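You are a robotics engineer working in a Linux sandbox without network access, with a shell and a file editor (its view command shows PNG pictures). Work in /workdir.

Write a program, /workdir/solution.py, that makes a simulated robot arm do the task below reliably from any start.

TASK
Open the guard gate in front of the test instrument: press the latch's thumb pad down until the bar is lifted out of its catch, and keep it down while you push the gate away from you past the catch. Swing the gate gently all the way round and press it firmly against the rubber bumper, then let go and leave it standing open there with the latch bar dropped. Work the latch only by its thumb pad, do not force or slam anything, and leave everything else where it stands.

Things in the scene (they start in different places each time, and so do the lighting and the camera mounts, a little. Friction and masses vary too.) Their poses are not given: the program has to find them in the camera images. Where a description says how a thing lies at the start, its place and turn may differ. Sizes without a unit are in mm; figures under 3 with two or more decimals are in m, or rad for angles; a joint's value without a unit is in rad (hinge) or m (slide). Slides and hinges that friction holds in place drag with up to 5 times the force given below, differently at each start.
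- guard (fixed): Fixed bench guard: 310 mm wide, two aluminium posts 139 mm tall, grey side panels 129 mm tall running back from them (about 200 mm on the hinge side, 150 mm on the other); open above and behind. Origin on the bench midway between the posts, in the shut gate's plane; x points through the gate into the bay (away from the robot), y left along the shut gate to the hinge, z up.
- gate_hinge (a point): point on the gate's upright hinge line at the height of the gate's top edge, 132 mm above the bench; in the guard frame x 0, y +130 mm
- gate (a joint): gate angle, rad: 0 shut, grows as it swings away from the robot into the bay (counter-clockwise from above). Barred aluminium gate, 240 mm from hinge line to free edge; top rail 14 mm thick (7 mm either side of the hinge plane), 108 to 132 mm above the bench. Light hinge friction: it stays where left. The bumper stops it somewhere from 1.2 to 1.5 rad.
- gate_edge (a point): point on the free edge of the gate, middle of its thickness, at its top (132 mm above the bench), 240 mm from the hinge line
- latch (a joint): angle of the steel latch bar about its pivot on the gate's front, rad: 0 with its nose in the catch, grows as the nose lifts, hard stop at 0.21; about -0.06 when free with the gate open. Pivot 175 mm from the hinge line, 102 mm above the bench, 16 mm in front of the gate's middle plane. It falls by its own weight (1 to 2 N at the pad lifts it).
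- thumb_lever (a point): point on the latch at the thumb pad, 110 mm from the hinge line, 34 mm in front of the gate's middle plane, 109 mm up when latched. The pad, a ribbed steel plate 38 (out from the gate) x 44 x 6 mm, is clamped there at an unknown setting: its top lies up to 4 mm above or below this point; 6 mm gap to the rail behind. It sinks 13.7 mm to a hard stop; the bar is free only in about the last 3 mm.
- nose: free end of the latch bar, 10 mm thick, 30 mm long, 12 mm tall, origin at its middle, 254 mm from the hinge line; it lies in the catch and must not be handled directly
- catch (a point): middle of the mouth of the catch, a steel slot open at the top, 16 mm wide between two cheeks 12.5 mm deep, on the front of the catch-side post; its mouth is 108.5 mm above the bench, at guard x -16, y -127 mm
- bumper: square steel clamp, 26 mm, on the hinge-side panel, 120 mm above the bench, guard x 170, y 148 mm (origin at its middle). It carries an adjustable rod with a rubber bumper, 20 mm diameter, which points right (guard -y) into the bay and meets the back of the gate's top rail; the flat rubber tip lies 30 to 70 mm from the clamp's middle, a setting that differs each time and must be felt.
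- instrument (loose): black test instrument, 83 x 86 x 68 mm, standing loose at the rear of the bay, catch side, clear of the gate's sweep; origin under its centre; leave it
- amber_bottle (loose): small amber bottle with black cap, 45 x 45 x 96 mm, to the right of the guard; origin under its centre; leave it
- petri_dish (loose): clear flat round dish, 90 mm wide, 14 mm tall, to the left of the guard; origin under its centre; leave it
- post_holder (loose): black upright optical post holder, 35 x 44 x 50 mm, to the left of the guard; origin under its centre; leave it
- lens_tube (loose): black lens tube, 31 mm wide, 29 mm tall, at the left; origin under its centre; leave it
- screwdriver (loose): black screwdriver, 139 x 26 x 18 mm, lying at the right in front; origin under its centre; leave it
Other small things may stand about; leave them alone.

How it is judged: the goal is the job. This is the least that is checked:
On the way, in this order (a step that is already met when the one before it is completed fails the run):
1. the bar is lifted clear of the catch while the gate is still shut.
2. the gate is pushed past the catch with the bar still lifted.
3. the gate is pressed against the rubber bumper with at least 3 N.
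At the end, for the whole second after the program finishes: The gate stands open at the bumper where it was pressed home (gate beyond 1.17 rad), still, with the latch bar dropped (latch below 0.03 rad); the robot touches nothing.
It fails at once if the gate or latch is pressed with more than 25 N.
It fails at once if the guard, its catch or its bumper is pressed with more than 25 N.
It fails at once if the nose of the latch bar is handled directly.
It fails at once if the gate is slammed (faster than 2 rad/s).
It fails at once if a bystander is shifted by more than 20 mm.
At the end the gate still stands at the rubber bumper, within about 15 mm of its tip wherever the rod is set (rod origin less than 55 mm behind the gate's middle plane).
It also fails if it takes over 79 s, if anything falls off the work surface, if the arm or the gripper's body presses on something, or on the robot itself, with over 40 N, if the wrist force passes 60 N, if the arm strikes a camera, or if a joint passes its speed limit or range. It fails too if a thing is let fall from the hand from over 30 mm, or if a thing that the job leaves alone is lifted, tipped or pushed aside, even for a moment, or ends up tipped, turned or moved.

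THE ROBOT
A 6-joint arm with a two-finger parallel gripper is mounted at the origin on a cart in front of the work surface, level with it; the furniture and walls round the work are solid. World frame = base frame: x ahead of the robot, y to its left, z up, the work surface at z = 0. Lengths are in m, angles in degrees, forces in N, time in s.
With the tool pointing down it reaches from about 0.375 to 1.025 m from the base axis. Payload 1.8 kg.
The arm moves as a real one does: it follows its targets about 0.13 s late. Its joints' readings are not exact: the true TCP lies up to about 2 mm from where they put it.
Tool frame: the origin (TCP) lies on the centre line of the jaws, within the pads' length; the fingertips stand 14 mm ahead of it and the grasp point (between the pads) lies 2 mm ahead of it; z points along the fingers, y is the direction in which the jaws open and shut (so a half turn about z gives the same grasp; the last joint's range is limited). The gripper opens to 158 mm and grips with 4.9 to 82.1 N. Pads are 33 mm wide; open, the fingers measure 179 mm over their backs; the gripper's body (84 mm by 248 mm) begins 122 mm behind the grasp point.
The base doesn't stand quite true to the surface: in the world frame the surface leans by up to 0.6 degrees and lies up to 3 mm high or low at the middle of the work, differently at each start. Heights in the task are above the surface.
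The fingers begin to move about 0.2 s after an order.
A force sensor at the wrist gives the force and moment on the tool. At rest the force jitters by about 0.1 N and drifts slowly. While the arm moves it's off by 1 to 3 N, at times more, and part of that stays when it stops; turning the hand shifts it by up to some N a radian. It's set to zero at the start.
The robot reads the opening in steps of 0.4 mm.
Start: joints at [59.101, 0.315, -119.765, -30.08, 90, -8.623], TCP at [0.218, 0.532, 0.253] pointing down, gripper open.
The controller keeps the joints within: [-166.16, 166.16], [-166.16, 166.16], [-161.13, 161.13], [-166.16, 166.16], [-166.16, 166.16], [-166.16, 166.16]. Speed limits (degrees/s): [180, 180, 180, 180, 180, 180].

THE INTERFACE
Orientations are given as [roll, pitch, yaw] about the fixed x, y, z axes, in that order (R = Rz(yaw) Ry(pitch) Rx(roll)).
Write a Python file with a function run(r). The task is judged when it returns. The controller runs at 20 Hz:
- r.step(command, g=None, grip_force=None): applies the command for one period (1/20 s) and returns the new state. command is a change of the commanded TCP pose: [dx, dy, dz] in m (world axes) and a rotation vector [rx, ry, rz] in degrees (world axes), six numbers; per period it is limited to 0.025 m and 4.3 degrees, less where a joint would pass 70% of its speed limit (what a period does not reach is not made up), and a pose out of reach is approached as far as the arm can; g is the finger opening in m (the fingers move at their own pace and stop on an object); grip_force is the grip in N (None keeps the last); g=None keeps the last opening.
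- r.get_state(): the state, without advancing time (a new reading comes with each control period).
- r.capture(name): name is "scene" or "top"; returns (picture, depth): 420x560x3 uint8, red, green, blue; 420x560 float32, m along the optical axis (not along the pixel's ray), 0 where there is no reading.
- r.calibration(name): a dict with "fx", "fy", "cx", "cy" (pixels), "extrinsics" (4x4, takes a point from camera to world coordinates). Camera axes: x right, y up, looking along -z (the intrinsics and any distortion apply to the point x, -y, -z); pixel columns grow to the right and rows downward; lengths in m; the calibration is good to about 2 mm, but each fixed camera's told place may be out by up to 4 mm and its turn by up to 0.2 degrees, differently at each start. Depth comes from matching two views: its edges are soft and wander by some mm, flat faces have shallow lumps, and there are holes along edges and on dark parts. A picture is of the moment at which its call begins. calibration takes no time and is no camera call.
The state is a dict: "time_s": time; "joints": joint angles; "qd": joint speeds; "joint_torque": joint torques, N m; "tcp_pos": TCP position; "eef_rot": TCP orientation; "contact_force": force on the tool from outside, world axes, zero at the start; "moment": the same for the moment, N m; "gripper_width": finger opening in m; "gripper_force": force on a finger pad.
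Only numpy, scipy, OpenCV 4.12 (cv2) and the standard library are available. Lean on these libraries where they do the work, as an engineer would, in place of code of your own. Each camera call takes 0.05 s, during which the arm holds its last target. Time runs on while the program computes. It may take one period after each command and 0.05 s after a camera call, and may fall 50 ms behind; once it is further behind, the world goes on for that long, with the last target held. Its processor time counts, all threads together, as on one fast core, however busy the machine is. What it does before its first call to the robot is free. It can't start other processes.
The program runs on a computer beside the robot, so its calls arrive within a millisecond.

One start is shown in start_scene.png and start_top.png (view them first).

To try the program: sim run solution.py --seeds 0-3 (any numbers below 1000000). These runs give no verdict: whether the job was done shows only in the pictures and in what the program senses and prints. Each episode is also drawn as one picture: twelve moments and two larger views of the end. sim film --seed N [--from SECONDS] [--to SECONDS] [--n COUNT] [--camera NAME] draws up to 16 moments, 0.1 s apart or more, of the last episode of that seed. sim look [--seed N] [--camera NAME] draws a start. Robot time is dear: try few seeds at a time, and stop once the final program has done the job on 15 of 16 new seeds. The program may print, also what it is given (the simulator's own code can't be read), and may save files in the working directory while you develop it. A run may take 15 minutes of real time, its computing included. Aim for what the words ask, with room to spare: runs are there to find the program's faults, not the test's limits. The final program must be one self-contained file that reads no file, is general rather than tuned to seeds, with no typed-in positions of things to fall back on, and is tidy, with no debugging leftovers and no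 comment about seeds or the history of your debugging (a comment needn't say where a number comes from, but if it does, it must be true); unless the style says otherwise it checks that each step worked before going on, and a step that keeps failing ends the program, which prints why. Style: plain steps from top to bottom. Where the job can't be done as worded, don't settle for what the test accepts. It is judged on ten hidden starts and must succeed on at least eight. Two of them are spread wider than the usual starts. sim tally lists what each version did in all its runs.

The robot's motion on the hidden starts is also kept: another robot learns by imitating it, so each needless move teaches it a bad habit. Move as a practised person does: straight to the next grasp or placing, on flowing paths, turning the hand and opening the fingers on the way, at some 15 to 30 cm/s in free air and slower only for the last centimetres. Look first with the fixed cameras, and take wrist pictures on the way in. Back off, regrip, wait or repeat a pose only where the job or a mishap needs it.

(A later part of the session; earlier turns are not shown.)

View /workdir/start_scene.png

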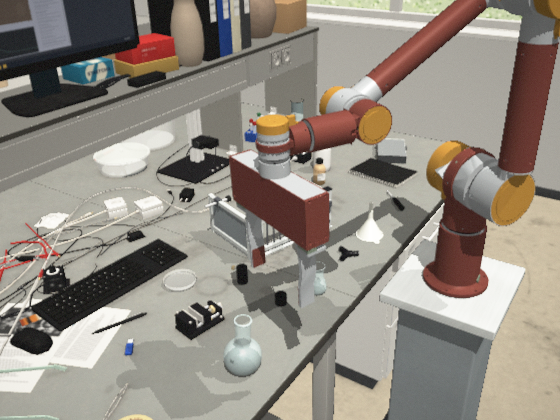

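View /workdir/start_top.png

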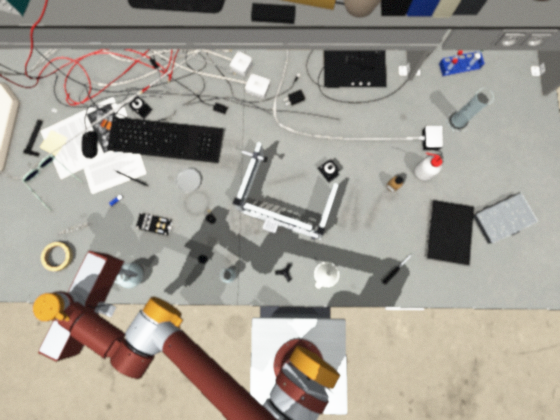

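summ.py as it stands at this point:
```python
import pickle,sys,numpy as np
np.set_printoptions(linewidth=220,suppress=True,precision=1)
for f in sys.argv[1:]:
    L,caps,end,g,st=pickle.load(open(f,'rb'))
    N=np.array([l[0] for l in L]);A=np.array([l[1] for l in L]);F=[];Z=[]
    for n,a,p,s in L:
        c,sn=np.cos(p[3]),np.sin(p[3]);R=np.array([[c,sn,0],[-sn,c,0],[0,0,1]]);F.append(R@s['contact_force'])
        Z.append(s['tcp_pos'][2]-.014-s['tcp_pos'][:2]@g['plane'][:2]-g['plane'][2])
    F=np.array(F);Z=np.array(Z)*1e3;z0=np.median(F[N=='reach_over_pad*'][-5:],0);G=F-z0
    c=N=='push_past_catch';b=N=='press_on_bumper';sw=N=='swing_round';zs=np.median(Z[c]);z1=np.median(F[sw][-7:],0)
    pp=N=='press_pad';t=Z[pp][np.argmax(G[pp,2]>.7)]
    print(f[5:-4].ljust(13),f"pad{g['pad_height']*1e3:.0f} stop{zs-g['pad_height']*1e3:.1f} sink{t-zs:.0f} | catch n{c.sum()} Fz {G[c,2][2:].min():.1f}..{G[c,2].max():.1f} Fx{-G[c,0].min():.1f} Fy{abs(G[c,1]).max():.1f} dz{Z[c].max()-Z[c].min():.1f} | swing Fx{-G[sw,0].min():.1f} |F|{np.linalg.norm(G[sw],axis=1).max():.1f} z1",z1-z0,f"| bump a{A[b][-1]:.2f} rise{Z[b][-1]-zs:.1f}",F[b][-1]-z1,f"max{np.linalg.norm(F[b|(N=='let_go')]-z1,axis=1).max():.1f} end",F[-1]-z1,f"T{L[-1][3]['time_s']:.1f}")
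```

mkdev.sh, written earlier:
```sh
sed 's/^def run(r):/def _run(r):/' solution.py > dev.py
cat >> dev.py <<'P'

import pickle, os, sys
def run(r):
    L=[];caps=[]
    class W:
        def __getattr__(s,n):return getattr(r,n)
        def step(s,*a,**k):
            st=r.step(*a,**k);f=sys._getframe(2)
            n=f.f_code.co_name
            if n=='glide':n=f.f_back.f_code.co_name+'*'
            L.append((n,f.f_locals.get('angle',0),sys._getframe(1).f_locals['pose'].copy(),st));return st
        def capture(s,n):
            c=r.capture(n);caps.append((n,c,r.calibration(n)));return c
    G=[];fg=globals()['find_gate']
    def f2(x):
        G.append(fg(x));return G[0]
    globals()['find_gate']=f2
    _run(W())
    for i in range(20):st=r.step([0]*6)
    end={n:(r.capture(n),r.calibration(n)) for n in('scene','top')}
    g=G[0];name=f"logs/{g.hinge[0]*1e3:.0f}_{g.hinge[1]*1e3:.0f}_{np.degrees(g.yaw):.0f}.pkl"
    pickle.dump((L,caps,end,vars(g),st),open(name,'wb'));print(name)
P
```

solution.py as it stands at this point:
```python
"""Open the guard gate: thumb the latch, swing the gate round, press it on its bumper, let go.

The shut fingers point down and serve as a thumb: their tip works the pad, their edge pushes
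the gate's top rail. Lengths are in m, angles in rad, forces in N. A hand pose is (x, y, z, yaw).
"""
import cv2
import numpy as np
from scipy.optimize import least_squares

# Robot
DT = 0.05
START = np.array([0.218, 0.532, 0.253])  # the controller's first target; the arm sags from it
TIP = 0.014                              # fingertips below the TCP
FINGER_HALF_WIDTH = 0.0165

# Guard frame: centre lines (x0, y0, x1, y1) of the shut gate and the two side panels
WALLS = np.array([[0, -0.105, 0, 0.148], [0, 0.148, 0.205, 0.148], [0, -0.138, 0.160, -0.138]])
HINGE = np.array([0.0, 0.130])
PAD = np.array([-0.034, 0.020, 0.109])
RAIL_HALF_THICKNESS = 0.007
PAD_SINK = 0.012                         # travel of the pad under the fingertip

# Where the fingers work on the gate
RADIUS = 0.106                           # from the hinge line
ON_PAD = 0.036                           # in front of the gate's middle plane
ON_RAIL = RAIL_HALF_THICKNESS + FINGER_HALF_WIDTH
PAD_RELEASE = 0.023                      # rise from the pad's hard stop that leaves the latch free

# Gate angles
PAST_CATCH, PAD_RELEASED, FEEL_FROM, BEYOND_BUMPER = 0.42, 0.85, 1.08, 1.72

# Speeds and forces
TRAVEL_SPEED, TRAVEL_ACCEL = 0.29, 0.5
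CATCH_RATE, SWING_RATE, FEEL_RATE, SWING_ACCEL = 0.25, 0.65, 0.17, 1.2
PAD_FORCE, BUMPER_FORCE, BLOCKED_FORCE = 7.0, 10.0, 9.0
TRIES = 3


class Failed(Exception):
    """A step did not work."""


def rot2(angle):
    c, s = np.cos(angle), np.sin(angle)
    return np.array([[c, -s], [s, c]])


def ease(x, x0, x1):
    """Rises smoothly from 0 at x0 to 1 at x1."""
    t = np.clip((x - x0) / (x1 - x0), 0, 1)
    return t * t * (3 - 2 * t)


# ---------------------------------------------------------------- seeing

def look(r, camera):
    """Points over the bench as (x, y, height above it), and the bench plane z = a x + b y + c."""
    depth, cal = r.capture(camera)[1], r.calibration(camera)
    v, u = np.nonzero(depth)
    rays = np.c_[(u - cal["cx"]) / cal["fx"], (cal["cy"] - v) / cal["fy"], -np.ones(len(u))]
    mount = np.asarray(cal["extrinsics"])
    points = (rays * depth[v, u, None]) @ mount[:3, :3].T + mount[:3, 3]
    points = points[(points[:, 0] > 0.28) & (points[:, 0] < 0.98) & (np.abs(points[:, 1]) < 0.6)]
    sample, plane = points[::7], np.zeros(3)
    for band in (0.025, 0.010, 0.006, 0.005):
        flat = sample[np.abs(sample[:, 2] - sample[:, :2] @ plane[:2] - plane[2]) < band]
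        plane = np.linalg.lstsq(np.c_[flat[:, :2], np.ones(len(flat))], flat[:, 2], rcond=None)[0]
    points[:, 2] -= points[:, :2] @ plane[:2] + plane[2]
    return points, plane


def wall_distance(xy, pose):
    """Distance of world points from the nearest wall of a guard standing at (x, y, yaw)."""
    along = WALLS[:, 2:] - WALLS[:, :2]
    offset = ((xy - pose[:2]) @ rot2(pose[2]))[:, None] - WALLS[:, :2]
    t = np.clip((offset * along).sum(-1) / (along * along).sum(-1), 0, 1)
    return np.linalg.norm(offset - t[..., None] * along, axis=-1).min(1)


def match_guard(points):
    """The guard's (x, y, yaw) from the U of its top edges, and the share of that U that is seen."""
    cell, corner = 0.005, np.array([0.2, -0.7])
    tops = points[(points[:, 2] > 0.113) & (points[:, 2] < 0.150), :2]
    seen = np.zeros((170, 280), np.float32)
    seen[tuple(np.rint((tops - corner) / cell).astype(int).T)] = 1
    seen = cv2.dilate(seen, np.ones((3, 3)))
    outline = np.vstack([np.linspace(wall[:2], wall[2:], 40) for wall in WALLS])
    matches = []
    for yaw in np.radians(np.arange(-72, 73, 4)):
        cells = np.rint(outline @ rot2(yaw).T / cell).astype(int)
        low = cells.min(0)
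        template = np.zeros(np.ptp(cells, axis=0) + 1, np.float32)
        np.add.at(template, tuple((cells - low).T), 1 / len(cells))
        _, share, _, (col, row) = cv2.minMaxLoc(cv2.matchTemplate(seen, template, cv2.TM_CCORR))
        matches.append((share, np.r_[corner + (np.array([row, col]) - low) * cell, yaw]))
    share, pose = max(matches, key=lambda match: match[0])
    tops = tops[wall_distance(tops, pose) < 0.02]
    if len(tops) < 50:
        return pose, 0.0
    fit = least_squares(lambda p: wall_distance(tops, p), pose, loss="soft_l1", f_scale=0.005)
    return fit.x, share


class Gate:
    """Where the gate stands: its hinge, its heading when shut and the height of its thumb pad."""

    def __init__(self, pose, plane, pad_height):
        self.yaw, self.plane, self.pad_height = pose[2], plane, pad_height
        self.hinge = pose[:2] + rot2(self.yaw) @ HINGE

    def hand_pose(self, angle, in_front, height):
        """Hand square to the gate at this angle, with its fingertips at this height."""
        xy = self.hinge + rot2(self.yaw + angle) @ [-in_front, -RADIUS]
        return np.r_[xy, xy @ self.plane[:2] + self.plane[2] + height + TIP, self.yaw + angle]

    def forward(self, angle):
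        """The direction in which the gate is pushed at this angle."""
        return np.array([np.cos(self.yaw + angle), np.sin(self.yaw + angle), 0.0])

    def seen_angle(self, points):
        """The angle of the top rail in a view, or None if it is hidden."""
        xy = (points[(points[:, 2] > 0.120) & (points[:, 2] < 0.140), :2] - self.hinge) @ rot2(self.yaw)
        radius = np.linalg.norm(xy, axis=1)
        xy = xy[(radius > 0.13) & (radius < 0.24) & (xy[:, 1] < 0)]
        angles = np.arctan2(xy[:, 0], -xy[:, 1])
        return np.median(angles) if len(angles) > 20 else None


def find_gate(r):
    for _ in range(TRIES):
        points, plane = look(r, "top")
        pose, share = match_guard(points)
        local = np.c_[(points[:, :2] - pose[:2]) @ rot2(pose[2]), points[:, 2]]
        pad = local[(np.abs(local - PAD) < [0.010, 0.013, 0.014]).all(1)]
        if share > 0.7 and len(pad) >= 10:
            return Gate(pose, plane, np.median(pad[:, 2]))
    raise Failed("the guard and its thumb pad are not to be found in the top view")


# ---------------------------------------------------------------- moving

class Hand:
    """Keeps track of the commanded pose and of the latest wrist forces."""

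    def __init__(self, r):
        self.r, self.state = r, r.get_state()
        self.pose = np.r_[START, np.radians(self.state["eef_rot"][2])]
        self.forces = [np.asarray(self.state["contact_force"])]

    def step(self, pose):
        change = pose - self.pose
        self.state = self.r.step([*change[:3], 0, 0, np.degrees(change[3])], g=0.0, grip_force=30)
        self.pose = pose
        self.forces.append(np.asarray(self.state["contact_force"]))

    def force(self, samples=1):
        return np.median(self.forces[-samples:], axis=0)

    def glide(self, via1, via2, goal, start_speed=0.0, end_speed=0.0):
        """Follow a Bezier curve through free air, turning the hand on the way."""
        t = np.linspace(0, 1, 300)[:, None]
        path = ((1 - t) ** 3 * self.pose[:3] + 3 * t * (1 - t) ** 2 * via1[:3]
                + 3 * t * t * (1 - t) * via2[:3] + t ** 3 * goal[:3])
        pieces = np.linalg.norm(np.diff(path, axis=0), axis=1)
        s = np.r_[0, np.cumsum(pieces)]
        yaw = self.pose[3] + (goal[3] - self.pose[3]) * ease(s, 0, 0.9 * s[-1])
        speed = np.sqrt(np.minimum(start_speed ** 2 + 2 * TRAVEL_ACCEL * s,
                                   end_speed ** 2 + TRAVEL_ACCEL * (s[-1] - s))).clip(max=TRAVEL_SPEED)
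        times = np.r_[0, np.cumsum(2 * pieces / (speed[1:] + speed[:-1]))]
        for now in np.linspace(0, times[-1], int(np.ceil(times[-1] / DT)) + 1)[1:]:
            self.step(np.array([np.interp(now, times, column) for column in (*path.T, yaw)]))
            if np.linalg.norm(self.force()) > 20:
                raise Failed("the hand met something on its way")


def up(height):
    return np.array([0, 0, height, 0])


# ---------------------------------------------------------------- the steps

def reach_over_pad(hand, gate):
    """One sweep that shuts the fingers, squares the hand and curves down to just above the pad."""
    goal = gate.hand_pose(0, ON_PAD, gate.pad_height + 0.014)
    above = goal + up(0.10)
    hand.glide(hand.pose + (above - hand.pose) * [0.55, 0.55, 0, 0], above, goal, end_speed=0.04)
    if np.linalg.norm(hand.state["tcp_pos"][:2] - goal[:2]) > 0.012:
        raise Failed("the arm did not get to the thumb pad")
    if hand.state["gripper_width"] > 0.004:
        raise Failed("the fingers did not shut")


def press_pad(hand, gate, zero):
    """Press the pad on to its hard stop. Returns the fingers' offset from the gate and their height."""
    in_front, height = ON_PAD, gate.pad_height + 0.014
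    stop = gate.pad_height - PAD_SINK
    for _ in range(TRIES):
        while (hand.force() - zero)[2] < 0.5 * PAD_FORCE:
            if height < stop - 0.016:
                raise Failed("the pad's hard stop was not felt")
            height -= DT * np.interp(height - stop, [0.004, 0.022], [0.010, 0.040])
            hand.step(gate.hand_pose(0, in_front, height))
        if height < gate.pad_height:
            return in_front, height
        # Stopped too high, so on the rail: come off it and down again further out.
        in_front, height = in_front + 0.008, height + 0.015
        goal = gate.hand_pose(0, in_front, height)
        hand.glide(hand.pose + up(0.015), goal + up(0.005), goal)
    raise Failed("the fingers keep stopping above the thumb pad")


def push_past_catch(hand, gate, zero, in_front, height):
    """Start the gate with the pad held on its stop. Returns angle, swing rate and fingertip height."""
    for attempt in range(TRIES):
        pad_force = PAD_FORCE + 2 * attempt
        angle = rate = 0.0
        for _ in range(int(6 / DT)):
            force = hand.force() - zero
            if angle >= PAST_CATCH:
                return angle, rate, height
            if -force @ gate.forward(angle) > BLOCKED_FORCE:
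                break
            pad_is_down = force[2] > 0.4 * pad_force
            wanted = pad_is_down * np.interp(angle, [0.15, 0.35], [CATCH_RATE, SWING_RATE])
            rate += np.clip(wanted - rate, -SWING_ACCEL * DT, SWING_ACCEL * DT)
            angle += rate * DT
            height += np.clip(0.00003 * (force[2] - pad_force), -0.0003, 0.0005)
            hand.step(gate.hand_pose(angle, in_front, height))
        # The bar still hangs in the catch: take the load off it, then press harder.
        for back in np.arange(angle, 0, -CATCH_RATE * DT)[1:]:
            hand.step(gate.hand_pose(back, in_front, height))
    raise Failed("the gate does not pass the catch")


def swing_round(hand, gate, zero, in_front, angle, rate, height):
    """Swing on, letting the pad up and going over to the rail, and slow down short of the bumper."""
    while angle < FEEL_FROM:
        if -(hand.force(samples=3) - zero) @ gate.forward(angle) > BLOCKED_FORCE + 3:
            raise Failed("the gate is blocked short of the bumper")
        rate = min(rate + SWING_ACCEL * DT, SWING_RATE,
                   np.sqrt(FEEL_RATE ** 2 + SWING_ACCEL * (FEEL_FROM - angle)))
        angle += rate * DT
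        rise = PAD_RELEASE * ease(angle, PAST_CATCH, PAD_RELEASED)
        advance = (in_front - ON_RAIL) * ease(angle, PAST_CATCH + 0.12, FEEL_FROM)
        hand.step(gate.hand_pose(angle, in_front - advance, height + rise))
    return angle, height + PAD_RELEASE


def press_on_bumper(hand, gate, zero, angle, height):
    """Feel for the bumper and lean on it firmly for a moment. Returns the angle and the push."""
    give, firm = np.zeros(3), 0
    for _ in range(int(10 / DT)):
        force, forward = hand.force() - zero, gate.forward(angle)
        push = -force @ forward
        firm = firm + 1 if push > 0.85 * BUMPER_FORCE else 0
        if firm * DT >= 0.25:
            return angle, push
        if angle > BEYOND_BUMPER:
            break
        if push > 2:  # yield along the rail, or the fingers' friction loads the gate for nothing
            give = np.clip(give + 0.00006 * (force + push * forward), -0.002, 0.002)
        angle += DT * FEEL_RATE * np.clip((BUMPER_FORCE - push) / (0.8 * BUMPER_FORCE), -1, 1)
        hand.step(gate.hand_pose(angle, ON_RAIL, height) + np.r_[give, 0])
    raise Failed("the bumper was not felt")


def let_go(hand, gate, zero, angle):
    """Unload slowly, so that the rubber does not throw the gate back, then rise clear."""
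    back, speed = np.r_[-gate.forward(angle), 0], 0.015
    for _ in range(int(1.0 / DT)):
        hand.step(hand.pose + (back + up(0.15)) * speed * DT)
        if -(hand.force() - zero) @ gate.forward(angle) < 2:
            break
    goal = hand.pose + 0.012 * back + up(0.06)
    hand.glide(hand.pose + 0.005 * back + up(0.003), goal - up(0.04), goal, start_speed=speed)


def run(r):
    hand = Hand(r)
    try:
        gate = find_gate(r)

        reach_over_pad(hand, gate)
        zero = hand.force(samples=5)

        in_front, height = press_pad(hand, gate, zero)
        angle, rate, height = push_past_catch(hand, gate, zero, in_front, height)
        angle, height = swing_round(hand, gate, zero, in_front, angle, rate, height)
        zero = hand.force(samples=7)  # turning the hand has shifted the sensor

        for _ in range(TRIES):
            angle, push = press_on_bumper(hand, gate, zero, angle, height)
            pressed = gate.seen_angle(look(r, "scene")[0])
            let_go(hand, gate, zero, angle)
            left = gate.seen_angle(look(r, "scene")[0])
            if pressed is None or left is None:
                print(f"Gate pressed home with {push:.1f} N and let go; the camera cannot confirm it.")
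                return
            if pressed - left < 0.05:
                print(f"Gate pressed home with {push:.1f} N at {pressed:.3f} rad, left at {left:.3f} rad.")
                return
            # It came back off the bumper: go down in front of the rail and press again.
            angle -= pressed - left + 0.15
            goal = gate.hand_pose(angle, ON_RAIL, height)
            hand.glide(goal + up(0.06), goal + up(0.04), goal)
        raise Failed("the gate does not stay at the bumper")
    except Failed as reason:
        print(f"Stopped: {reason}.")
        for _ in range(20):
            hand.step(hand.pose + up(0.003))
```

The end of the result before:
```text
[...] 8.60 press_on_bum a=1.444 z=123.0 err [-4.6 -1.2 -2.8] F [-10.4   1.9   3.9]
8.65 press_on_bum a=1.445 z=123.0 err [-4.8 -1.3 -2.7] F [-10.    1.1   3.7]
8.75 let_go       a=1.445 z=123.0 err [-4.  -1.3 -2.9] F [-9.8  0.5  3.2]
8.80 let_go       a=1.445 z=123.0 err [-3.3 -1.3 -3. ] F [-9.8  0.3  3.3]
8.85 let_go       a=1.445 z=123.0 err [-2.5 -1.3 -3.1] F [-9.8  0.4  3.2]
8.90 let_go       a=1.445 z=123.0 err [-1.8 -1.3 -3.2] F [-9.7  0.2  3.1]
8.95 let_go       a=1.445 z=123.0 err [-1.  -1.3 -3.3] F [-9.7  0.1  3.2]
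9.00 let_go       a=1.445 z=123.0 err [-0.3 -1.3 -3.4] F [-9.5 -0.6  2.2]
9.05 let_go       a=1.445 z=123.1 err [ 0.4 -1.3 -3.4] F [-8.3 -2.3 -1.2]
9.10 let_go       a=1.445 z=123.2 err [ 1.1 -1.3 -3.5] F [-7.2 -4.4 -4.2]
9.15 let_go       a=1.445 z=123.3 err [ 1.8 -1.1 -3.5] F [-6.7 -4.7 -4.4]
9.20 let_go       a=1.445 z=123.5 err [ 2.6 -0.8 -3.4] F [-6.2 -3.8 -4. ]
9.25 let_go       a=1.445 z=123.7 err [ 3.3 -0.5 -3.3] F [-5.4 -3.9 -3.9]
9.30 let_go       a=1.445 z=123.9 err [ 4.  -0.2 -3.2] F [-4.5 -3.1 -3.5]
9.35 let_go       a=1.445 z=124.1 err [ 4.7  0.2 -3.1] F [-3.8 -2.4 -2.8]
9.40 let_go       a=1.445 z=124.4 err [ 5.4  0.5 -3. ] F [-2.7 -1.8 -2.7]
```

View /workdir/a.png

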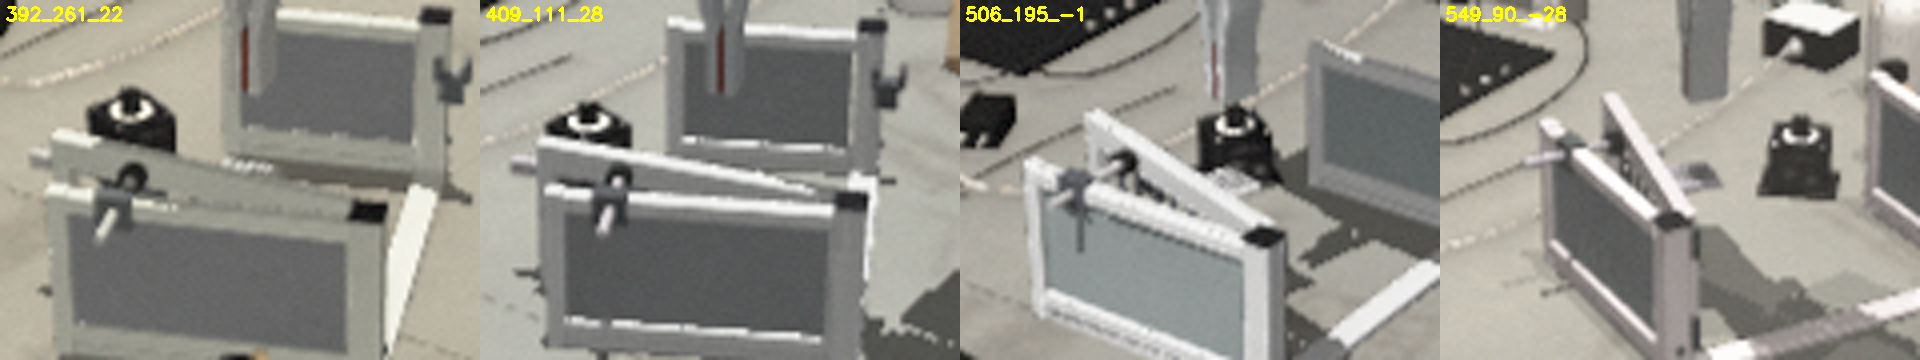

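```bash
cd /workdir; python3 - <<'E'
s=open('solution.py').read()
def rep(a,b):
    global s
    assert a in s,a
    s=s.replace(a,b)
rep("DT = 0.05\n","DT = 0.05\nLAG = 0.13\n")
rep("FINGER_HALF_WIDTH = 0.0165\n","FINGER_HALF_WIDTH = 0.0165\nKEEP_OUT = 0.48                          # bends the approach round the arm's inner reach limit\n")
rep("ON_PAD = 0.036 ","ON_PAD = 0.038 ")
rep("PAD_RELEASE = 0.023 ","HOVER = 0.014                            # above the pad, where the approach ends\nPAD_RELEASE = 0.023 ")
rep("0.25, 0.65, 0.17, 1.2","0.25, 0.65, 0.20, 1.2")
rep("PAD_FORCE, BUMPER_FORCE, BLOCKED_FORCE = 7.0, 10.0, 9.0","PAD_FORCE, BUMPER_FORCE, BLOCKED_FORCE = 6.0, 10.0, 8.0")
i=s.index("def reach_over_pad");j=s.index("def push_past_catch")
s=s[:i]+'''def reach_over_pad(hand, gate):
    """One sweep that shuts the fingers, squares the hand and curves down to just above the pad."""
    goal = gate.hand_pose(0, ON_PAD, gate.pad_height + HOVER)
    midway = hand.pose + (goal - hand.pose) * [0.55, 0.55, 0, 0]
    midway[:2] *= max(1, KEEP_OUT / np.linalg.norm(midway[:2]))
    hand.glide(midway, goal + up(0.10), goal, end_speed=0.04)
    if np.linalg.norm(hand.state["tcp_pos"][:2] - goal[:2]) > 0.012:
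        raise Failed("the arm did not get to the thumb pad")
    if hand.state["gripper_width"] > 0.004:
        raise Failed("the fingers did not shut")


def press_pad(hand, gate):
    """Press the pad on to its hard stop. Returns the fingertip height and the force just before it."""
    height, stop = gate.pad_height + HOVER, gate.pad_height - PAD_SINK
    in_air = hand.force(samples=5)
    while height > stop - 0.018:
        speed = np.interp(height - stop, [0.007, 0.024], [0.011, 0.040])
        height -= speed * DT
        hand.step(gate.hand_pose(0, ON_PAD, height))
        zero = np.median(hand.forces[-10:-3], axis=0)  # takes in the latch's own weight
        if (hand.force() - zero)[2] > 4 or (hand.force() - in_air)[2] > 8:
            if height > gate.pad_height + 0.004:
                raise Failed("the fingers were stopped above the thumb pad")
            return height + 0.7 * LAG * speed, zero  # the target has run ahead of the arm
    raise Failed("the pad's hard stop was not felt")


'''+s[j:]
rep("def push_past_catch(hand, gate, zero, in_front, height)","def push_past_catch(hand, gate, zero, height)")
rep("def swing_round(hand, gate, zero, in_front, angle","def swing_round(hand, gate, zero, angle")
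rep("""        zero = hand.force(samples=5)

        in_front, height = press_pad(hand, gate, zero)
        angle, rate, height = push_past_catch(hand, gate, zero, in_front, height)
        angle, height = swing_round(hand, gate, zero, in_front, angle, rate, height)
""","""        height, zero = press_pad(hand, gate)
        angle, rate, height = push_past_catch(hand, gate, zero, height)
        angle, height = swing_round(hand, gate, zero, angle, rate, height)
""")
rep("        gate = find_gate(r)\n\n","        gate = find_gate(r)\n")
i=s.index("def push_past_catch");s=s[:i]+s[i:].replace("in_front","ON_PAD")
rep("BLOCKED_FORCE + 3","1.5 * BLOCKED_FORCE")
rep("at {pressed:.3f} rad, left at {left:.3f} rad","at {pressed:.2f} rad, left at {left:.2f} rad")
open('solution.py','w').write(s)
E
python3 - <<'E'
import numpy as np
for g in([.40,-.08],[.385,0],[.38,.15],[.42,-.2]):
    a=np.array([.218,.532]);g=np.array(g);m=a+(g-a)*.55;m*=max(1,.48/np.linalg.norm(m));t=np.linspace(0,1,99)[:,None]
    p=(1-t)**3*a+3*t*(1-t)**2*m+(3*t*t*(1-t)+t**3)*g;print(np.linalg.norm(g),np.linalg.norm(p,axis=1).min())
E
rm logs/*; sh mkdev.sh; sim run dev.py --seeds 5-8 | grep -v drawn; python3 summ.py logs/*
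```

```text
0.40792156108742283 0.3947013082223187
0.385 0.3845261019043509
0.40853396431630995 0.40853396431630995
0.46518813398452025 0.40435170714981195
seed 5: ran (13.46 s, 0.06 s of it while the program computed)
  peaks (forces smoothed over 0.04 s; joint_speed as a share of its limit): {'wrist_N': 13.32, 'joint_speed': 0.22}
  printed:
    Gate pressed home with 9.3 N at 1.42 rad, left at 1.42 rad.
    logs/466_97_-1.pkl
seed 6: ran (13.51 s, 0.06 s of it while the program computed)
  peaks (forces smoothed over 0.04 s; joint_speed as a share of its limit): {'wrist_N': 13.44, 'joint_speed': 0.21}
  printed:
    Gate pressed home with 9.5 N at 1.36 rad, left at 1.35 rad.
    logs/484_104_-0.pkl
seed 7: ran (12.12 s, 0.07 s of it while the program computed)
  peaks (forces smoothed over 0.04 s; joint_speed as a share of its limit): {'wrist_N': 12.76, 'joint_speed': 0.2}
  printed:
    Gate pressed home with 9.0 N at 1.30 rad, left at 1.30 rad.
    logs/427_252_13.pkl
seed 8: ran (13.66 s, 0.06 s of it while the program computed)
  peaks (forces smoothed over 0.04 s; joint_speed as a share of its limit): {'wrist_N': 13.4, 'joint_speed': 0.2}
  printed:
    Gate pressed home with 9.9 N at 1.39 rad, left at 1.40 rad.
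    logs/425_202_30.pkl
4 run
425_202_30    pad112 stop-16.5 sink31 | catch n26 Fz 8.0..14.3 Fx1.6 Fy5.1 dz0.4 | swing Fx5.8 |F|10.1 z1 [-1.6 -1.3  0.7] | bump a1.45 rise23.5 [-10.4   0.   -3.2] max10.9 end [1.5 1.7 0.2] T11.2
427_252_13    pad105 stop-8.3 sink29 | catch n26 Fz 6.5..13.7 Fx3.3 Fy1.9 dz0.3 | swing Fx3.1 |F|8.1 z1 [-1.8 -0.7 -0.1] | bump a1.33 rise23.0 [-9.2  0.4 -0.2] max13.1 end [1.8 1.1 1. ] T9.7
466_97_-1     pad104 stop-11.0 sink24 | catch n26 Fz 6.5..14.0 Fx3.6 Fy3.0 dz0.5 | swing Fx4.8 |F|10.0 z1 [-3.4 -0.5 -0. ] | bump a1.46 rise23.5 [-9.3 -0.3 -4. ] max10.6 end [2.4 1.7 0.7] T11.0
484_104_-0    pad112 stop-14.2 sink29 | catch n26 Fz 6.9..13.8 Fx2.0 Fy5.2 dz0.4 | swing Fx4.7 |F|10.0 z1 [-2.  -0.1  0.4] | bump a1.40 rise23.8 [-9.8  0.4 -3.4] max12.0 end [1.9 1.8 0.6] T11.1
```

```bash
cd /workdir; cp solution.py inj.py; cat >> inj.py <<'E'

_f=Hand.force; _s=Gate.seen_angle; S={'n':0,'hit':False}
def f(self,samples=1):
    import sys
    fr=sys._getframe(1)
    if fr.f_code.co_name=='push_past_catch' and not S['hit'] and fr.f_locals['angle']>.08:
        S['hit']=True;print('fake block');return _f(self,samples)-10*fr.f_locals['gate'].forward(0)
    return _f(self,samples)
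def sa(self,p):
    S['n']+=1;a=_s(self,p);print('seen',a);return a-(.06 if S['n']==2 else 0)
Hand.force=f;Gate.seen_angle=sa
E
sim run inj.py --seeds 9; sed -n '1,45p;120,300p' solution.py
```

```text
seed 9: ran (15.95 s, 0.05 s of it while the program computed)
  peaks (forces smoothed over 0.04 s; joint_speed as a share of its limit): {'wrist_N': 14.79, 'joint_speed': 0.21}
  printed:
    fake block
    seen 1.2674449398184617
    seen 1.2680510784016996
    seen 1.2613391611447466
    seen 1.2724019784130491
    Gate pressed home with 10.0 N at 1.26 rad, left at 1.27 rad.
seed 9 drawn, picture: /workdir/pics/film_19_9.png
1 run
"""Open the guard gate: thumb the latch, swing the gate round, press it on its bumper, let go.

The shut fingers point down and serve as a thumb: their tip works the pad, their edge pushes
the gate's top rail. Lengths are in m, angles in rad, forces in N. A hand pose is (x, y, z, yaw).
"""
import cv2
import numpy as np
from scipy.optimize import least_squares

# Robot
DT = 0.05
LAG = 0.13
START = np.array([0.218, 0.532, 0.253])  # the controller's first target; the arm sags from it
TIP = 0.014                              # fingertips below the TCP
FINGER_HALF_WIDTH = 0.0165
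KEEP_OUT = 0.48                          # bends the approach round the arm's inner reach limit

# Guard frame: centre lines (x0, y0, x1, y1) of the shut gate and the two side panels
WALLS = np.array([[0, -0.105, 0, 0.148], [0, 0.148, 0.205, 0.148], [0, -0.138, 0.160, -0.138]])
HINGE = np.array([0.0, 0.130])
PAD = np.array([-0.034, 0.020, 0.109])
RAIL_HALF_THICKNESS = 0.007
PAD_SINK = 0.012                         # travel of the pad under the fingertip

# Where the fingers work on the gate
RADIUS = 0.106                           # from the hinge line
ON_PAD = 0.038                           # in front of the gate's middle plane
ON_RAIL = RAIL_HALF_THICKNESS + FINGER_HALF_WIDTH
HOVER = 0.014                            # above the pad, where the approach ends
PAD_RELEASE = 0.023                      # rise from the pad's hard stop that leaves the latch free

# Gate angles
PAST_CATCH, PAD_RELEASED, FEEL_FROM, BEYOND_BUMPER = 0.42, 0.85, 1.08, 1.72

# Speeds and forces
TRAVEL_SPEED, TRAVEL_ACCEL = 0.29, 0.5
CATCH_RATE, SWING_RATE, FEEL_RATE, SWING_ACCEL = 0.25, 0.65, 0.20, 1.2
PAD_FORCE, BUMPER_FORCE, BLOCKED_FORCE = 6.0, 10.0, 8.0
TRIES = 3


class Failed(Exception):
    """A step did not work."""


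        """The direction in which the gate is pushed at this angle."""
        return np.array([np.cos(self.yaw + angle), np.sin(self.yaw + angle), 0.0])

    def seen_angle(self, points):
        """The angle of the top rail in a view, or None if it is hidden."""
        xy = (points[(points[:, 2] > 0.120) & (points[:, 2] < 0.140), :2] - self.hinge) @ rot2(self.yaw)
        radius = np.linalg.norm(xy, axis=1)
        xy = xy[(radius > 0.13) & (radius < 0.24) & (xy[:, 1] < 0)]
        angles = np.arctan2(xy[:, 0], -xy[:, 1])
        return np.median(angles) if len(angles) > 20 else None


def find_gate(r):
    for _ in range(TRIES):
        points, plane = look(r, "top")
        pose, share = match_guard(points)
        local = np.c_[(points[:, :2] - pose[:2]) @ rot2(pose[2]), points[:, 2]]
        pad = local[(np.abs(local - PAD) < [0.010, 0.013, 0.014]).all(1)]
        if share > 0.7 and len(pad) >= 10:
            return Gate(pose, plane, np.median(pad[:, 2]))
    raise Failed("the guard and its thumb pad are not to be found in the top view")


# ---------------------------------------------------------------- moving

class Hand:
    """Keeps track of the commanded pose and of the latest wrist forces."""

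    def __init__(self, r):
        self.r, self.state = r, r.get_state()
        self.pose = np.r_[START, np.radians(self.state["eef_rot"][2])]
        self.forces = [np.asarray(self.state["contact_force"])]

    def step(self, pose):
        change = pose - self.pose
        self.state = self.r.step([*change[:3], 0, 0, np.degrees(change[3])], g=0.0, grip_force=30)
        self.pose = pose
        self.forces.append(np.asarray(self.state["contact_force"]))

    def force(self, samples=1):
        return np.median(self.forces[-samples:], axis=0)

    def glide(self, via1, via2, goal, start_speed=0.0, end_speed=0.0):
        """Follow a Bezier curve through free air, turning the hand on the way."""
        t = np.linspace(0, 1, 300)[:, None]
        path = ((1 - t) ** 3 * self.pose[:3] + 3 * t * (1 - t) ** 2 * via1[:3]
                + 3 * t * t * (1 - t) * via2[:3] + t ** 3 * goal[:3])
        pieces = np.linalg.norm(np.diff(path, axis=0), axis=1)
        s = np.r_[0, np.cumsum(pieces)]
        yaw = self.pose[3] + (goal[3] - self.pose[3]) * ease(s, 0, 0.9 * s[-1])
        speed = np.sqrt(np.minimum(start_speed ** 2 + 2 * TRAVEL_ACCEL * s,
                                   end_speed ** 2 + TRAVEL_ACCEL * (s[-1] - s))).clip(max=TRAVEL_SPEED)
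        times = np.r_[0, np.cumsum(2 * pieces / (speed[1:] + speed[:-1]))]
        for now in np.linspace(0, times[-1], int(np.ceil(times[-1] / DT)) + 1)[1:]:
            self.step(np.array([np.interp(now, times, column) for column in (*path.T, yaw)]))
            if np.linalg.norm(self.force()) > 20:
                raise Failed("the hand met something on its way")


def up(height):
    return np.array([0, 0, height, 0])


# ---------------------------------------------------------------- the steps

def reach_over_pad(hand, gate):
    """One sweep that shuts the fingers, squares the hand and curves down to just above the pad."""
    goal = gate.hand_pose(0, ON_PAD, gate.pad_height + HOVER)
    midway = hand.pose + (goal - hand.pose) * [0.55, 0.55, 0, 0]
    midway[:2] *= max(1, KEEP_OUT / np.linalg.norm(midway[:2]))
    hand.glide(midway, goal + up(0.10), goal, end_speed=0.04)
    if np.linalg.norm(hand.state["tcp_pos"][:2] - goal[:2]) > 0.012:
        raise Failed("the arm did not get to the thumb pad")
    if hand.state["gripper_width"] > 0.004:
        raise Failed("the fingers did not shut")


def press_pad(hand, gate):
    """Press the pad on to its hard stop. Returns the fingertip height and the force just before it."""
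    height, stop = gate.pad_height + HOVER, gate.pad_height - PAD_SINK
    in_air = hand.force(samples=5)
    while height > stop - 0.018:
        speed = np.interp(height - stop, [0.007, 0.024], [0.011, 0.040])
        height -= speed * DT
        hand.step(gate.hand_pose(0, ON_PAD, height))
        zero = np.median(hand.forces[-10:-3], axis=0)  # takes in the latch's own weight
        if (hand.force() - zero)[2] > 4 or (hand.force() - in_air)[2] > 8:
            if height > gate.pad_height + 0.004:
                raise Failed("the fingers were stopped above the thumb pad")
            return height + 0.7 * LAG * speed, zero  # the target has run ahead of the arm
    raise Failed("the pad's hard stop was not felt")


def push_past_catch(hand, gate, zero, height):
    """Start the gate with the pad held on its stop. Returns angle, swing rate and fingertip height."""
    for attempt in range(TRIES):
        pad_force = PAD_FORCE + 2 * attempt
        angle = rate = 0.0
        for _ in range(int(6 / DT)):
            force = hand.force() - zero
            if angle >= PAST_CATCH:
                return angle, rate, height
            if -force @ gate.forward(angle) > BLOCKED_FORCE:
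                break
            pad_is_down = force[2] > 0.4 * pad_force
            wanted = pad_is_down * np.interp(angle, [0.15, 0.35], [CATCH_RATE, SWING_RATE])
            rate += np.clip(wanted - rate, -SWING_ACCEL * DT, SWING_ACCEL * DT)
            angle += rate * DT
            height += np.clip(0.00003 * (force[2] - pad_force), -0.0003, 0.0005)
            hand.step(gate.hand_pose(angle, ON_PAD, height))
        # The bar still hangs in the catch: take the load off it, then press harder.
        for back in np.arange(angle, 0, -CATCH_RATE * DT)[1:]:
            hand.step(gate.hand_pose(back, ON_PAD, height))
    raise Failed("the gate does not pass the catch")


def swing_round(hand, gate, zero, angle, rate, height):
    """Swing on, letting the pad up and going over to the rail, and slow down short of the bumper."""
    while angle < FEEL_FROM:
        if -(hand.force(samples=3) - zero) @ gate.forward(angle) > 1.5 * BLOCKED_FORCE:
            raise Failed("the gate is blocked short of the bumper")
        rate = min(rate + SWING_ACCEL * DT, SWING_RATE,
                   np.sqrt(FEEL_RATE ** 2 + SWING_ACCEL * (FEEL_FROM - angle)))
        angle += rate * DT
        rise = PAD_RELEASE * ease(angle, PAST_CATCH, PAD_RELEASED)
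        advance = (ON_PAD - ON_RAIL) * ease(angle, PAST_CATCH + 0.12, FEEL_FROM)
        hand.step(gate.hand_pose(angle, ON_PAD - advance, height + rise))
    return angle, height + PAD_RELEASE


def press_on_bumper(hand, gate, zero, angle, height):
    """Feel for the bumper and lean on it firmly for a moment. Returns the angle and the push."""
    give, firm = np.zeros(3), 0
    for _ in range(int(10 / DT)):
        force, forward = hand.force() - zero, gate.forward(angle)
        push = -force @ forward
        firm = firm + 1 if push > 0.85 * BUMPER_FORCE else 0
        if firm * DT >= 0.25:
            return angle, push
        if angle > BEYOND_BUMPER:
            break
        if push > 2:  # yield along the rail, or the fingers' friction loads the gate for nothing
            give = np.clip(give + 0.00006 * (force + push * forward), -0.002, 0.002)
        angle += DT * FEEL_RATE * np.clip((BUMPER_FORCE - push) / (0.8 * BUMPER_FORCE), -1, 1)
        hand.step(gate.hand_pose(angle, ON_RAIL, height) + np.r_[give, 0])
    raise Failed("the bumper was not felt")


def let_go(hand, gate, zero, angle):
    """Unload slowly, so that the rubber does not throw the gate back, then rise clear."""
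    back, speed = np.r_[-gate.forward(angle), 0], 0.015
    for _ in range(int(1.0 / DT)):
        hand.step(hand.pose + (back + up(0.15)) * speed * DT)
        if -(hand.force() - zero) @ gate.forward(angle) < 2:
            break
    goal = hand.pose + 0.012 * back + up(0.06)
    hand.glide(hand.pose + 0.005 * back + up(0.003), goal - up(0.04), goal, start_speed=speed)


def run(r):
    hand = Hand(r)
    try:
        gate = find_gate(r)
        reach_over_pad(hand, gate)
        height, zero = press_pad(hand, gate)
        angle, rate, height = push_past_catch(hand, gate, zero, height)
        angle, height = swing_round(hand, gate, zero, angle, rate, height)
        zero = hand.force(samples=7)  # turning the hand has shifted the sensor

        for _ in range(TRIES):
            angle, push = press_on_bumper(hand, gate, zero, angle, height)
            pressed = gate.seen_angle(look(r, "scene")[0])
            let_go(hand, gate, zero, angle)
            left = gate.seen_angle(look(r, "scene")[0])
            if pressed is None or left is None:
                print(f"Gate pressed home with {push:.1f} N and let go; the camera cannot confirm it.")
                return
            if pressed - left < 0.05:
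                print(f"Gate pressed home with {push:.1f} N at {pressed:.2f} rad, left at {left:.2f} rad.")
                return
            # It came back off the bumper: go down in front of the rail and press again.
```

```bash
cd /workdir; sim run solution.py --seeds 100-107
```

```text
seed 100: ran (12.16 s, 0.06 s of it while the program computed)
  peaks (forces smoothed over 0.04 s; joint_speed as a share of its limit): {'wrist_N': 13.2, 'joint_speed': 0.22}
  printed:
    Gate pressed home with 9.3 N at 1.36 rad, left at 1.36 rad.
seed 101: ran (11.76 s, 0.06 s of it while the program computed)
  peaks (forces smoothed over 0.04 s; joint_speed as a share of its limit): {'wrist_N': 11.36, 'joint_speed': 0.2}
  printed:
    Gate pressed home with 9.2 N at 1.32 rad, left at 1.31 rad.
seed 102: ran (11.76 s, 0.06 s of it while the program computed)
  peaks (forces smoothed over 0.04 s; joint_speed as a share of its limit): {'wrist_N': 12.73, 'joint_speed': 0.2}
  printed:
    Gate pressed home with 9.8 N at 1.39 rad, left at 1.39 rad.
seed 103: ran (12.56 s, 0.06 s of it while the program computed)
  peaks (forces smoothed over 0.04 s; joint_speed as a share of its limit): {'wrist_N': 14.95, 'joint_speed': 0.21}
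  printed:
    Gate pressed home with 11.1 N at 1.41 rad, left at 1.41 rad.
seed 104: ran (11.3 s)
  peaks (forces smoothed over 0.04 s; joint_speed as a share of its limit): {'wrist_N': 12.6, 'joint_speed': 0.21}
  printed:
    Gate pressed home with 9.5 N at 1.32 rad, left at 1.31 rad.
seed 105: ran (11.85 s)
  peaks (forces smoothed over 0.04 s; joint_speed as a share of its limit): {'wrist_N': 12.88, 'joint_speed': 0.2}
  printed:
    Gate pressed home with 9.5 N at 1.42 rad, left at 1.41 rad.
seed 106: ran (12.41 s, 0.06 s of it while the program computed)
  peaks (forces smoothed over 0.04 s; joint_speed as a share of its limit): {'wrist_N': 11.73, 'joint_speed': 0.21}
  printed:
    Gate pressed home with 8.8 N at 1.49 rad, left at 1.47 rad.
seed 107: ran (12.41 s, 0.06 s of it while the program computed)
  peaks (forces smoothed over 0.04 s; joint_speed as a share of its limit): {'wrist_N': 13.17, 'joint_speed': 0.21}
  printed:
    Gate pressed home with 8.9 N at 1.48 rad, left at 1.47 rad.
seed 100 drawn, picture: /workdir/pics/film_27_100.png
seed 101 drawn, picture: /workdir/pics/film_27_101.png
seed 102 drawn, picture: /workdir/pics/film_27_102.png
seed 103 drawn, picture: /workdir/pics/film_27_103.png
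seed 104 drawn, picture: /workdir/pics/film_27_104.png
seed 105 drawn, picture: /workdir/pics/film_27_105.png
seed 106 drawn, picture: /workdir/pics/film_27_106.png
seed 107 drawn, picture: /workdir/pics/film_27_107.png
8 run
```

```bash
cd /workdir; sim run solution.py --seeds 108-115 | grep -v drawn; sim tally; python3 - <<'E'
import cv2,glob,numpy as np
T=[]
for s in range(100,116):
    im=cv2.imread(glob.glob(f'pics/film_*_{s}.png')[0])
    t=cv2.resize(im[815:965,790:990],None,fx=2.4,fy=2.4,interpolation=cv2.INTER_CUBIC);t=cv2.convertScaleAbs(t,alpha=1.4)
    cv2.putText(t,str(s),(5,20),0,.7,(0,255,255),2);T.append(t)
cv2.imwrite('a.png',np.vstack([np.hstack(T[i:i+4]) for i in range(0,16,4)]))
E
sim film --seed 111 --from 3 --to 11 --n 16
```

View /workdir/a.png

```text
seed 108: ran (12.66 s, 0.06 s of it while the program computed)
  peaks (forces smoothed over 0.04 s; joint_speed as a share of its limit): {'wrist_N': 12.71, 'joint_speed': 0.22}
  printed:
    Gate pressed home with 10.0 N at 1.47 rad, left at 1.46 rad.
seed 109: ran (12.1 s)
  peaks (forces smoothed over 0.04 s; joint_speed as a share of its limit): {'wrist_N': 12.97, 'joint_speed': 0.21}
  printed:
    Gate pressed home with 9.4 N at 1.49 rad, left at 1.48 rad.
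seed 110: ran (11.16 s, 0.06 s of it while the program computed)
  peaks (forces smoothed over 0.04 s; joint_speed as a share of its limit): {'wrist_N': 14.09, 'joint_speed': 0.21}
  printed:
    Gate pressed home with 8.9 N at 1.31 rad, left at 1.29 rad.
seed 111: ran (13.31 s, 0.06 s of it while the program computed)
  peaks (forces smoothed over 0.04 s; joint_speed as a share of its limit): {'wrist_N': 12.86, 'joint_speed': 0.21}
  printed:
    Gate pressed home with 9.1 N at 1.47 rad, left at 1.46 rad.
seed 112: ran (12.15 s)
  peaks (forces smoothed over 0.04 s; joint_speed as a share of its limit): {'wrist_N': 13.96, 'joint_speed': 0.21}
  printed:
    Gate pressed home with 9.3 N at 1.37 rad, left at 1.37 rad.
seed 113: ran (11.66 s, 0.06 s of it while the program computed)
  peaks (forces smoothed over 0.04 s; joint_speed as a share of its limit): {'wrist_N': 12.48, 'joint_speed': 0.21}
  printed:
    Gate pressed home with 9.2 N at 1.26 rad, left at 1.23 rad.
seed 114: ran (12.36 s, 0.06 s of it while the program computed)
  peaks (forces smoothed over 0.04 s; joint_speed as a share of its limit): {'wrist_N': 13.28, 'joint_speed': 0.22}
  printed:
    Gate pressed home with 9.5 N at 1.37 rad, left at 1.38 rad.
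seed 115: ran (12.0 s, 0.05 s of it while the program computed)
  peaks (forces smoothed over 0.04 s; joint_speed as a share of its limit): {'wrist_N': 13.04, 'joint_speed': 0.2}
  printed:
    Gate pressed home with 9.1 N at 1.47 rad, left at 1.48 rad.
8 run
version 1, grab.py: 8 runs, on seeds 0-7; peak wrist force 3 N, highest fall 0 mm, largest shift of a thing to be left alone 0 mm
version 2, exp.py: 1 runs, on seeds 0; peak wrist force 9 N, highest fall 0 mm, largest shift of a thing to be left alone 0 mm
version 3, dev.py: 1 runs, on seeds 0; peak wrist force 18 N, highest fall 0 mm, largest shift of a thing to be left alone 0 mm
version 4, dev.py: 4 runs, on seeds 1-4; peak wrist force 15 N, highest fall 0 mm, largest shift of a thing to be left alone 0 mm
version 5, dev.py: 4 runs, on seeds 5-8; peak wrist force 13 N, highest fall 0 mm, largest shift of a thing to be left alone 0 mm
version 6, inj.py: 1 runs, on seeds 9; peak wrist force 15 N, highest fall 0 mm, largest shift of a thing to be left alone 0 mm
version 7, solution.py as it stands: 16 runs, on seeds 100-115; peak wrist force 15 N, highest fall 0 mm, largest shift of a thing to be left alone 0 mm
picture: /workdir/pics/part_0_111.png
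```

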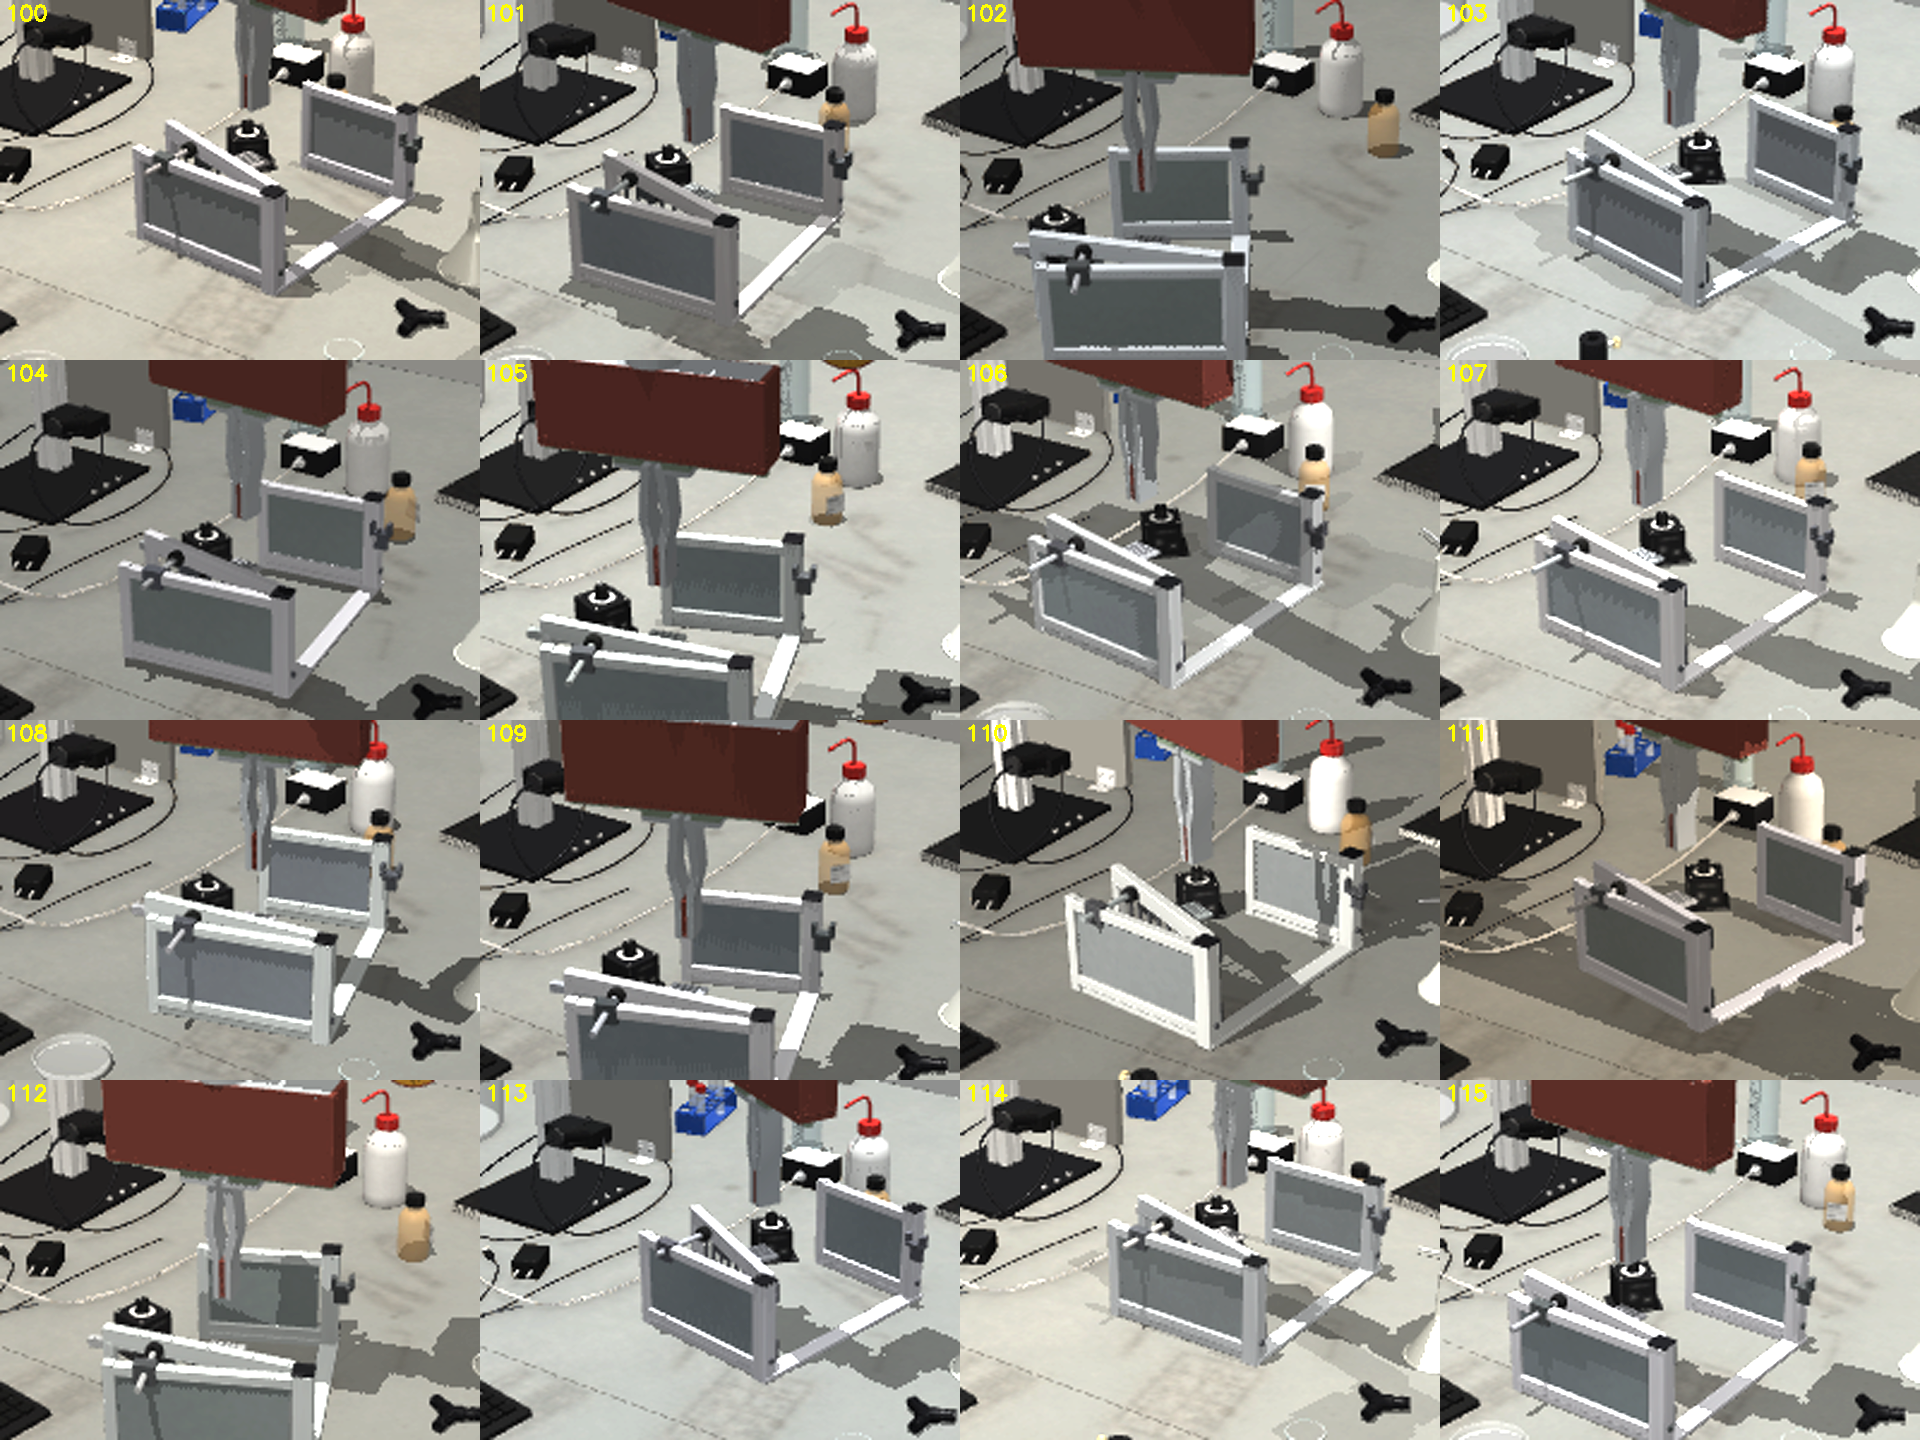

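```bash
cd /workdir; python3 - <<'E'
import pickle,glob,numpy as np
for f in glob.glob('logs/*'):
    L,_,_,g,_=pickle.load(open(f,'rb'))
    L=[l for l in L if l[0] in('push_past_catch','swing_round','press_on_bumper')]
    P=np.array([l[3]['tcp_pos'][:2] for l in L])-g['hinge'];a=np.unwrap(np.arctan2(P[:,1],P[:,0]))
    print(round(np.diff(a).max()/.05,2))
E
mkdir -p dev_files; mv grab.py view.py fit0.py perc.py t1.py exp.py exp.pkl dev.py inj.py show.py summ.py ends.py mkdev.sh a.png b.png data logs dev_files/; rm -rf __pycache__; ls; sim tally | tail -1
```

```text
1.01
1.01
1.02
1.04
dev_files
pics
solution.py
start_scene.png
start_top.png
version 7, solution.py as it stands: 16 runs, on seeds 100-115; peak wrist force 15 N, highest fall 0 mm, largest shift of a thing to be left alone 0 mm
```

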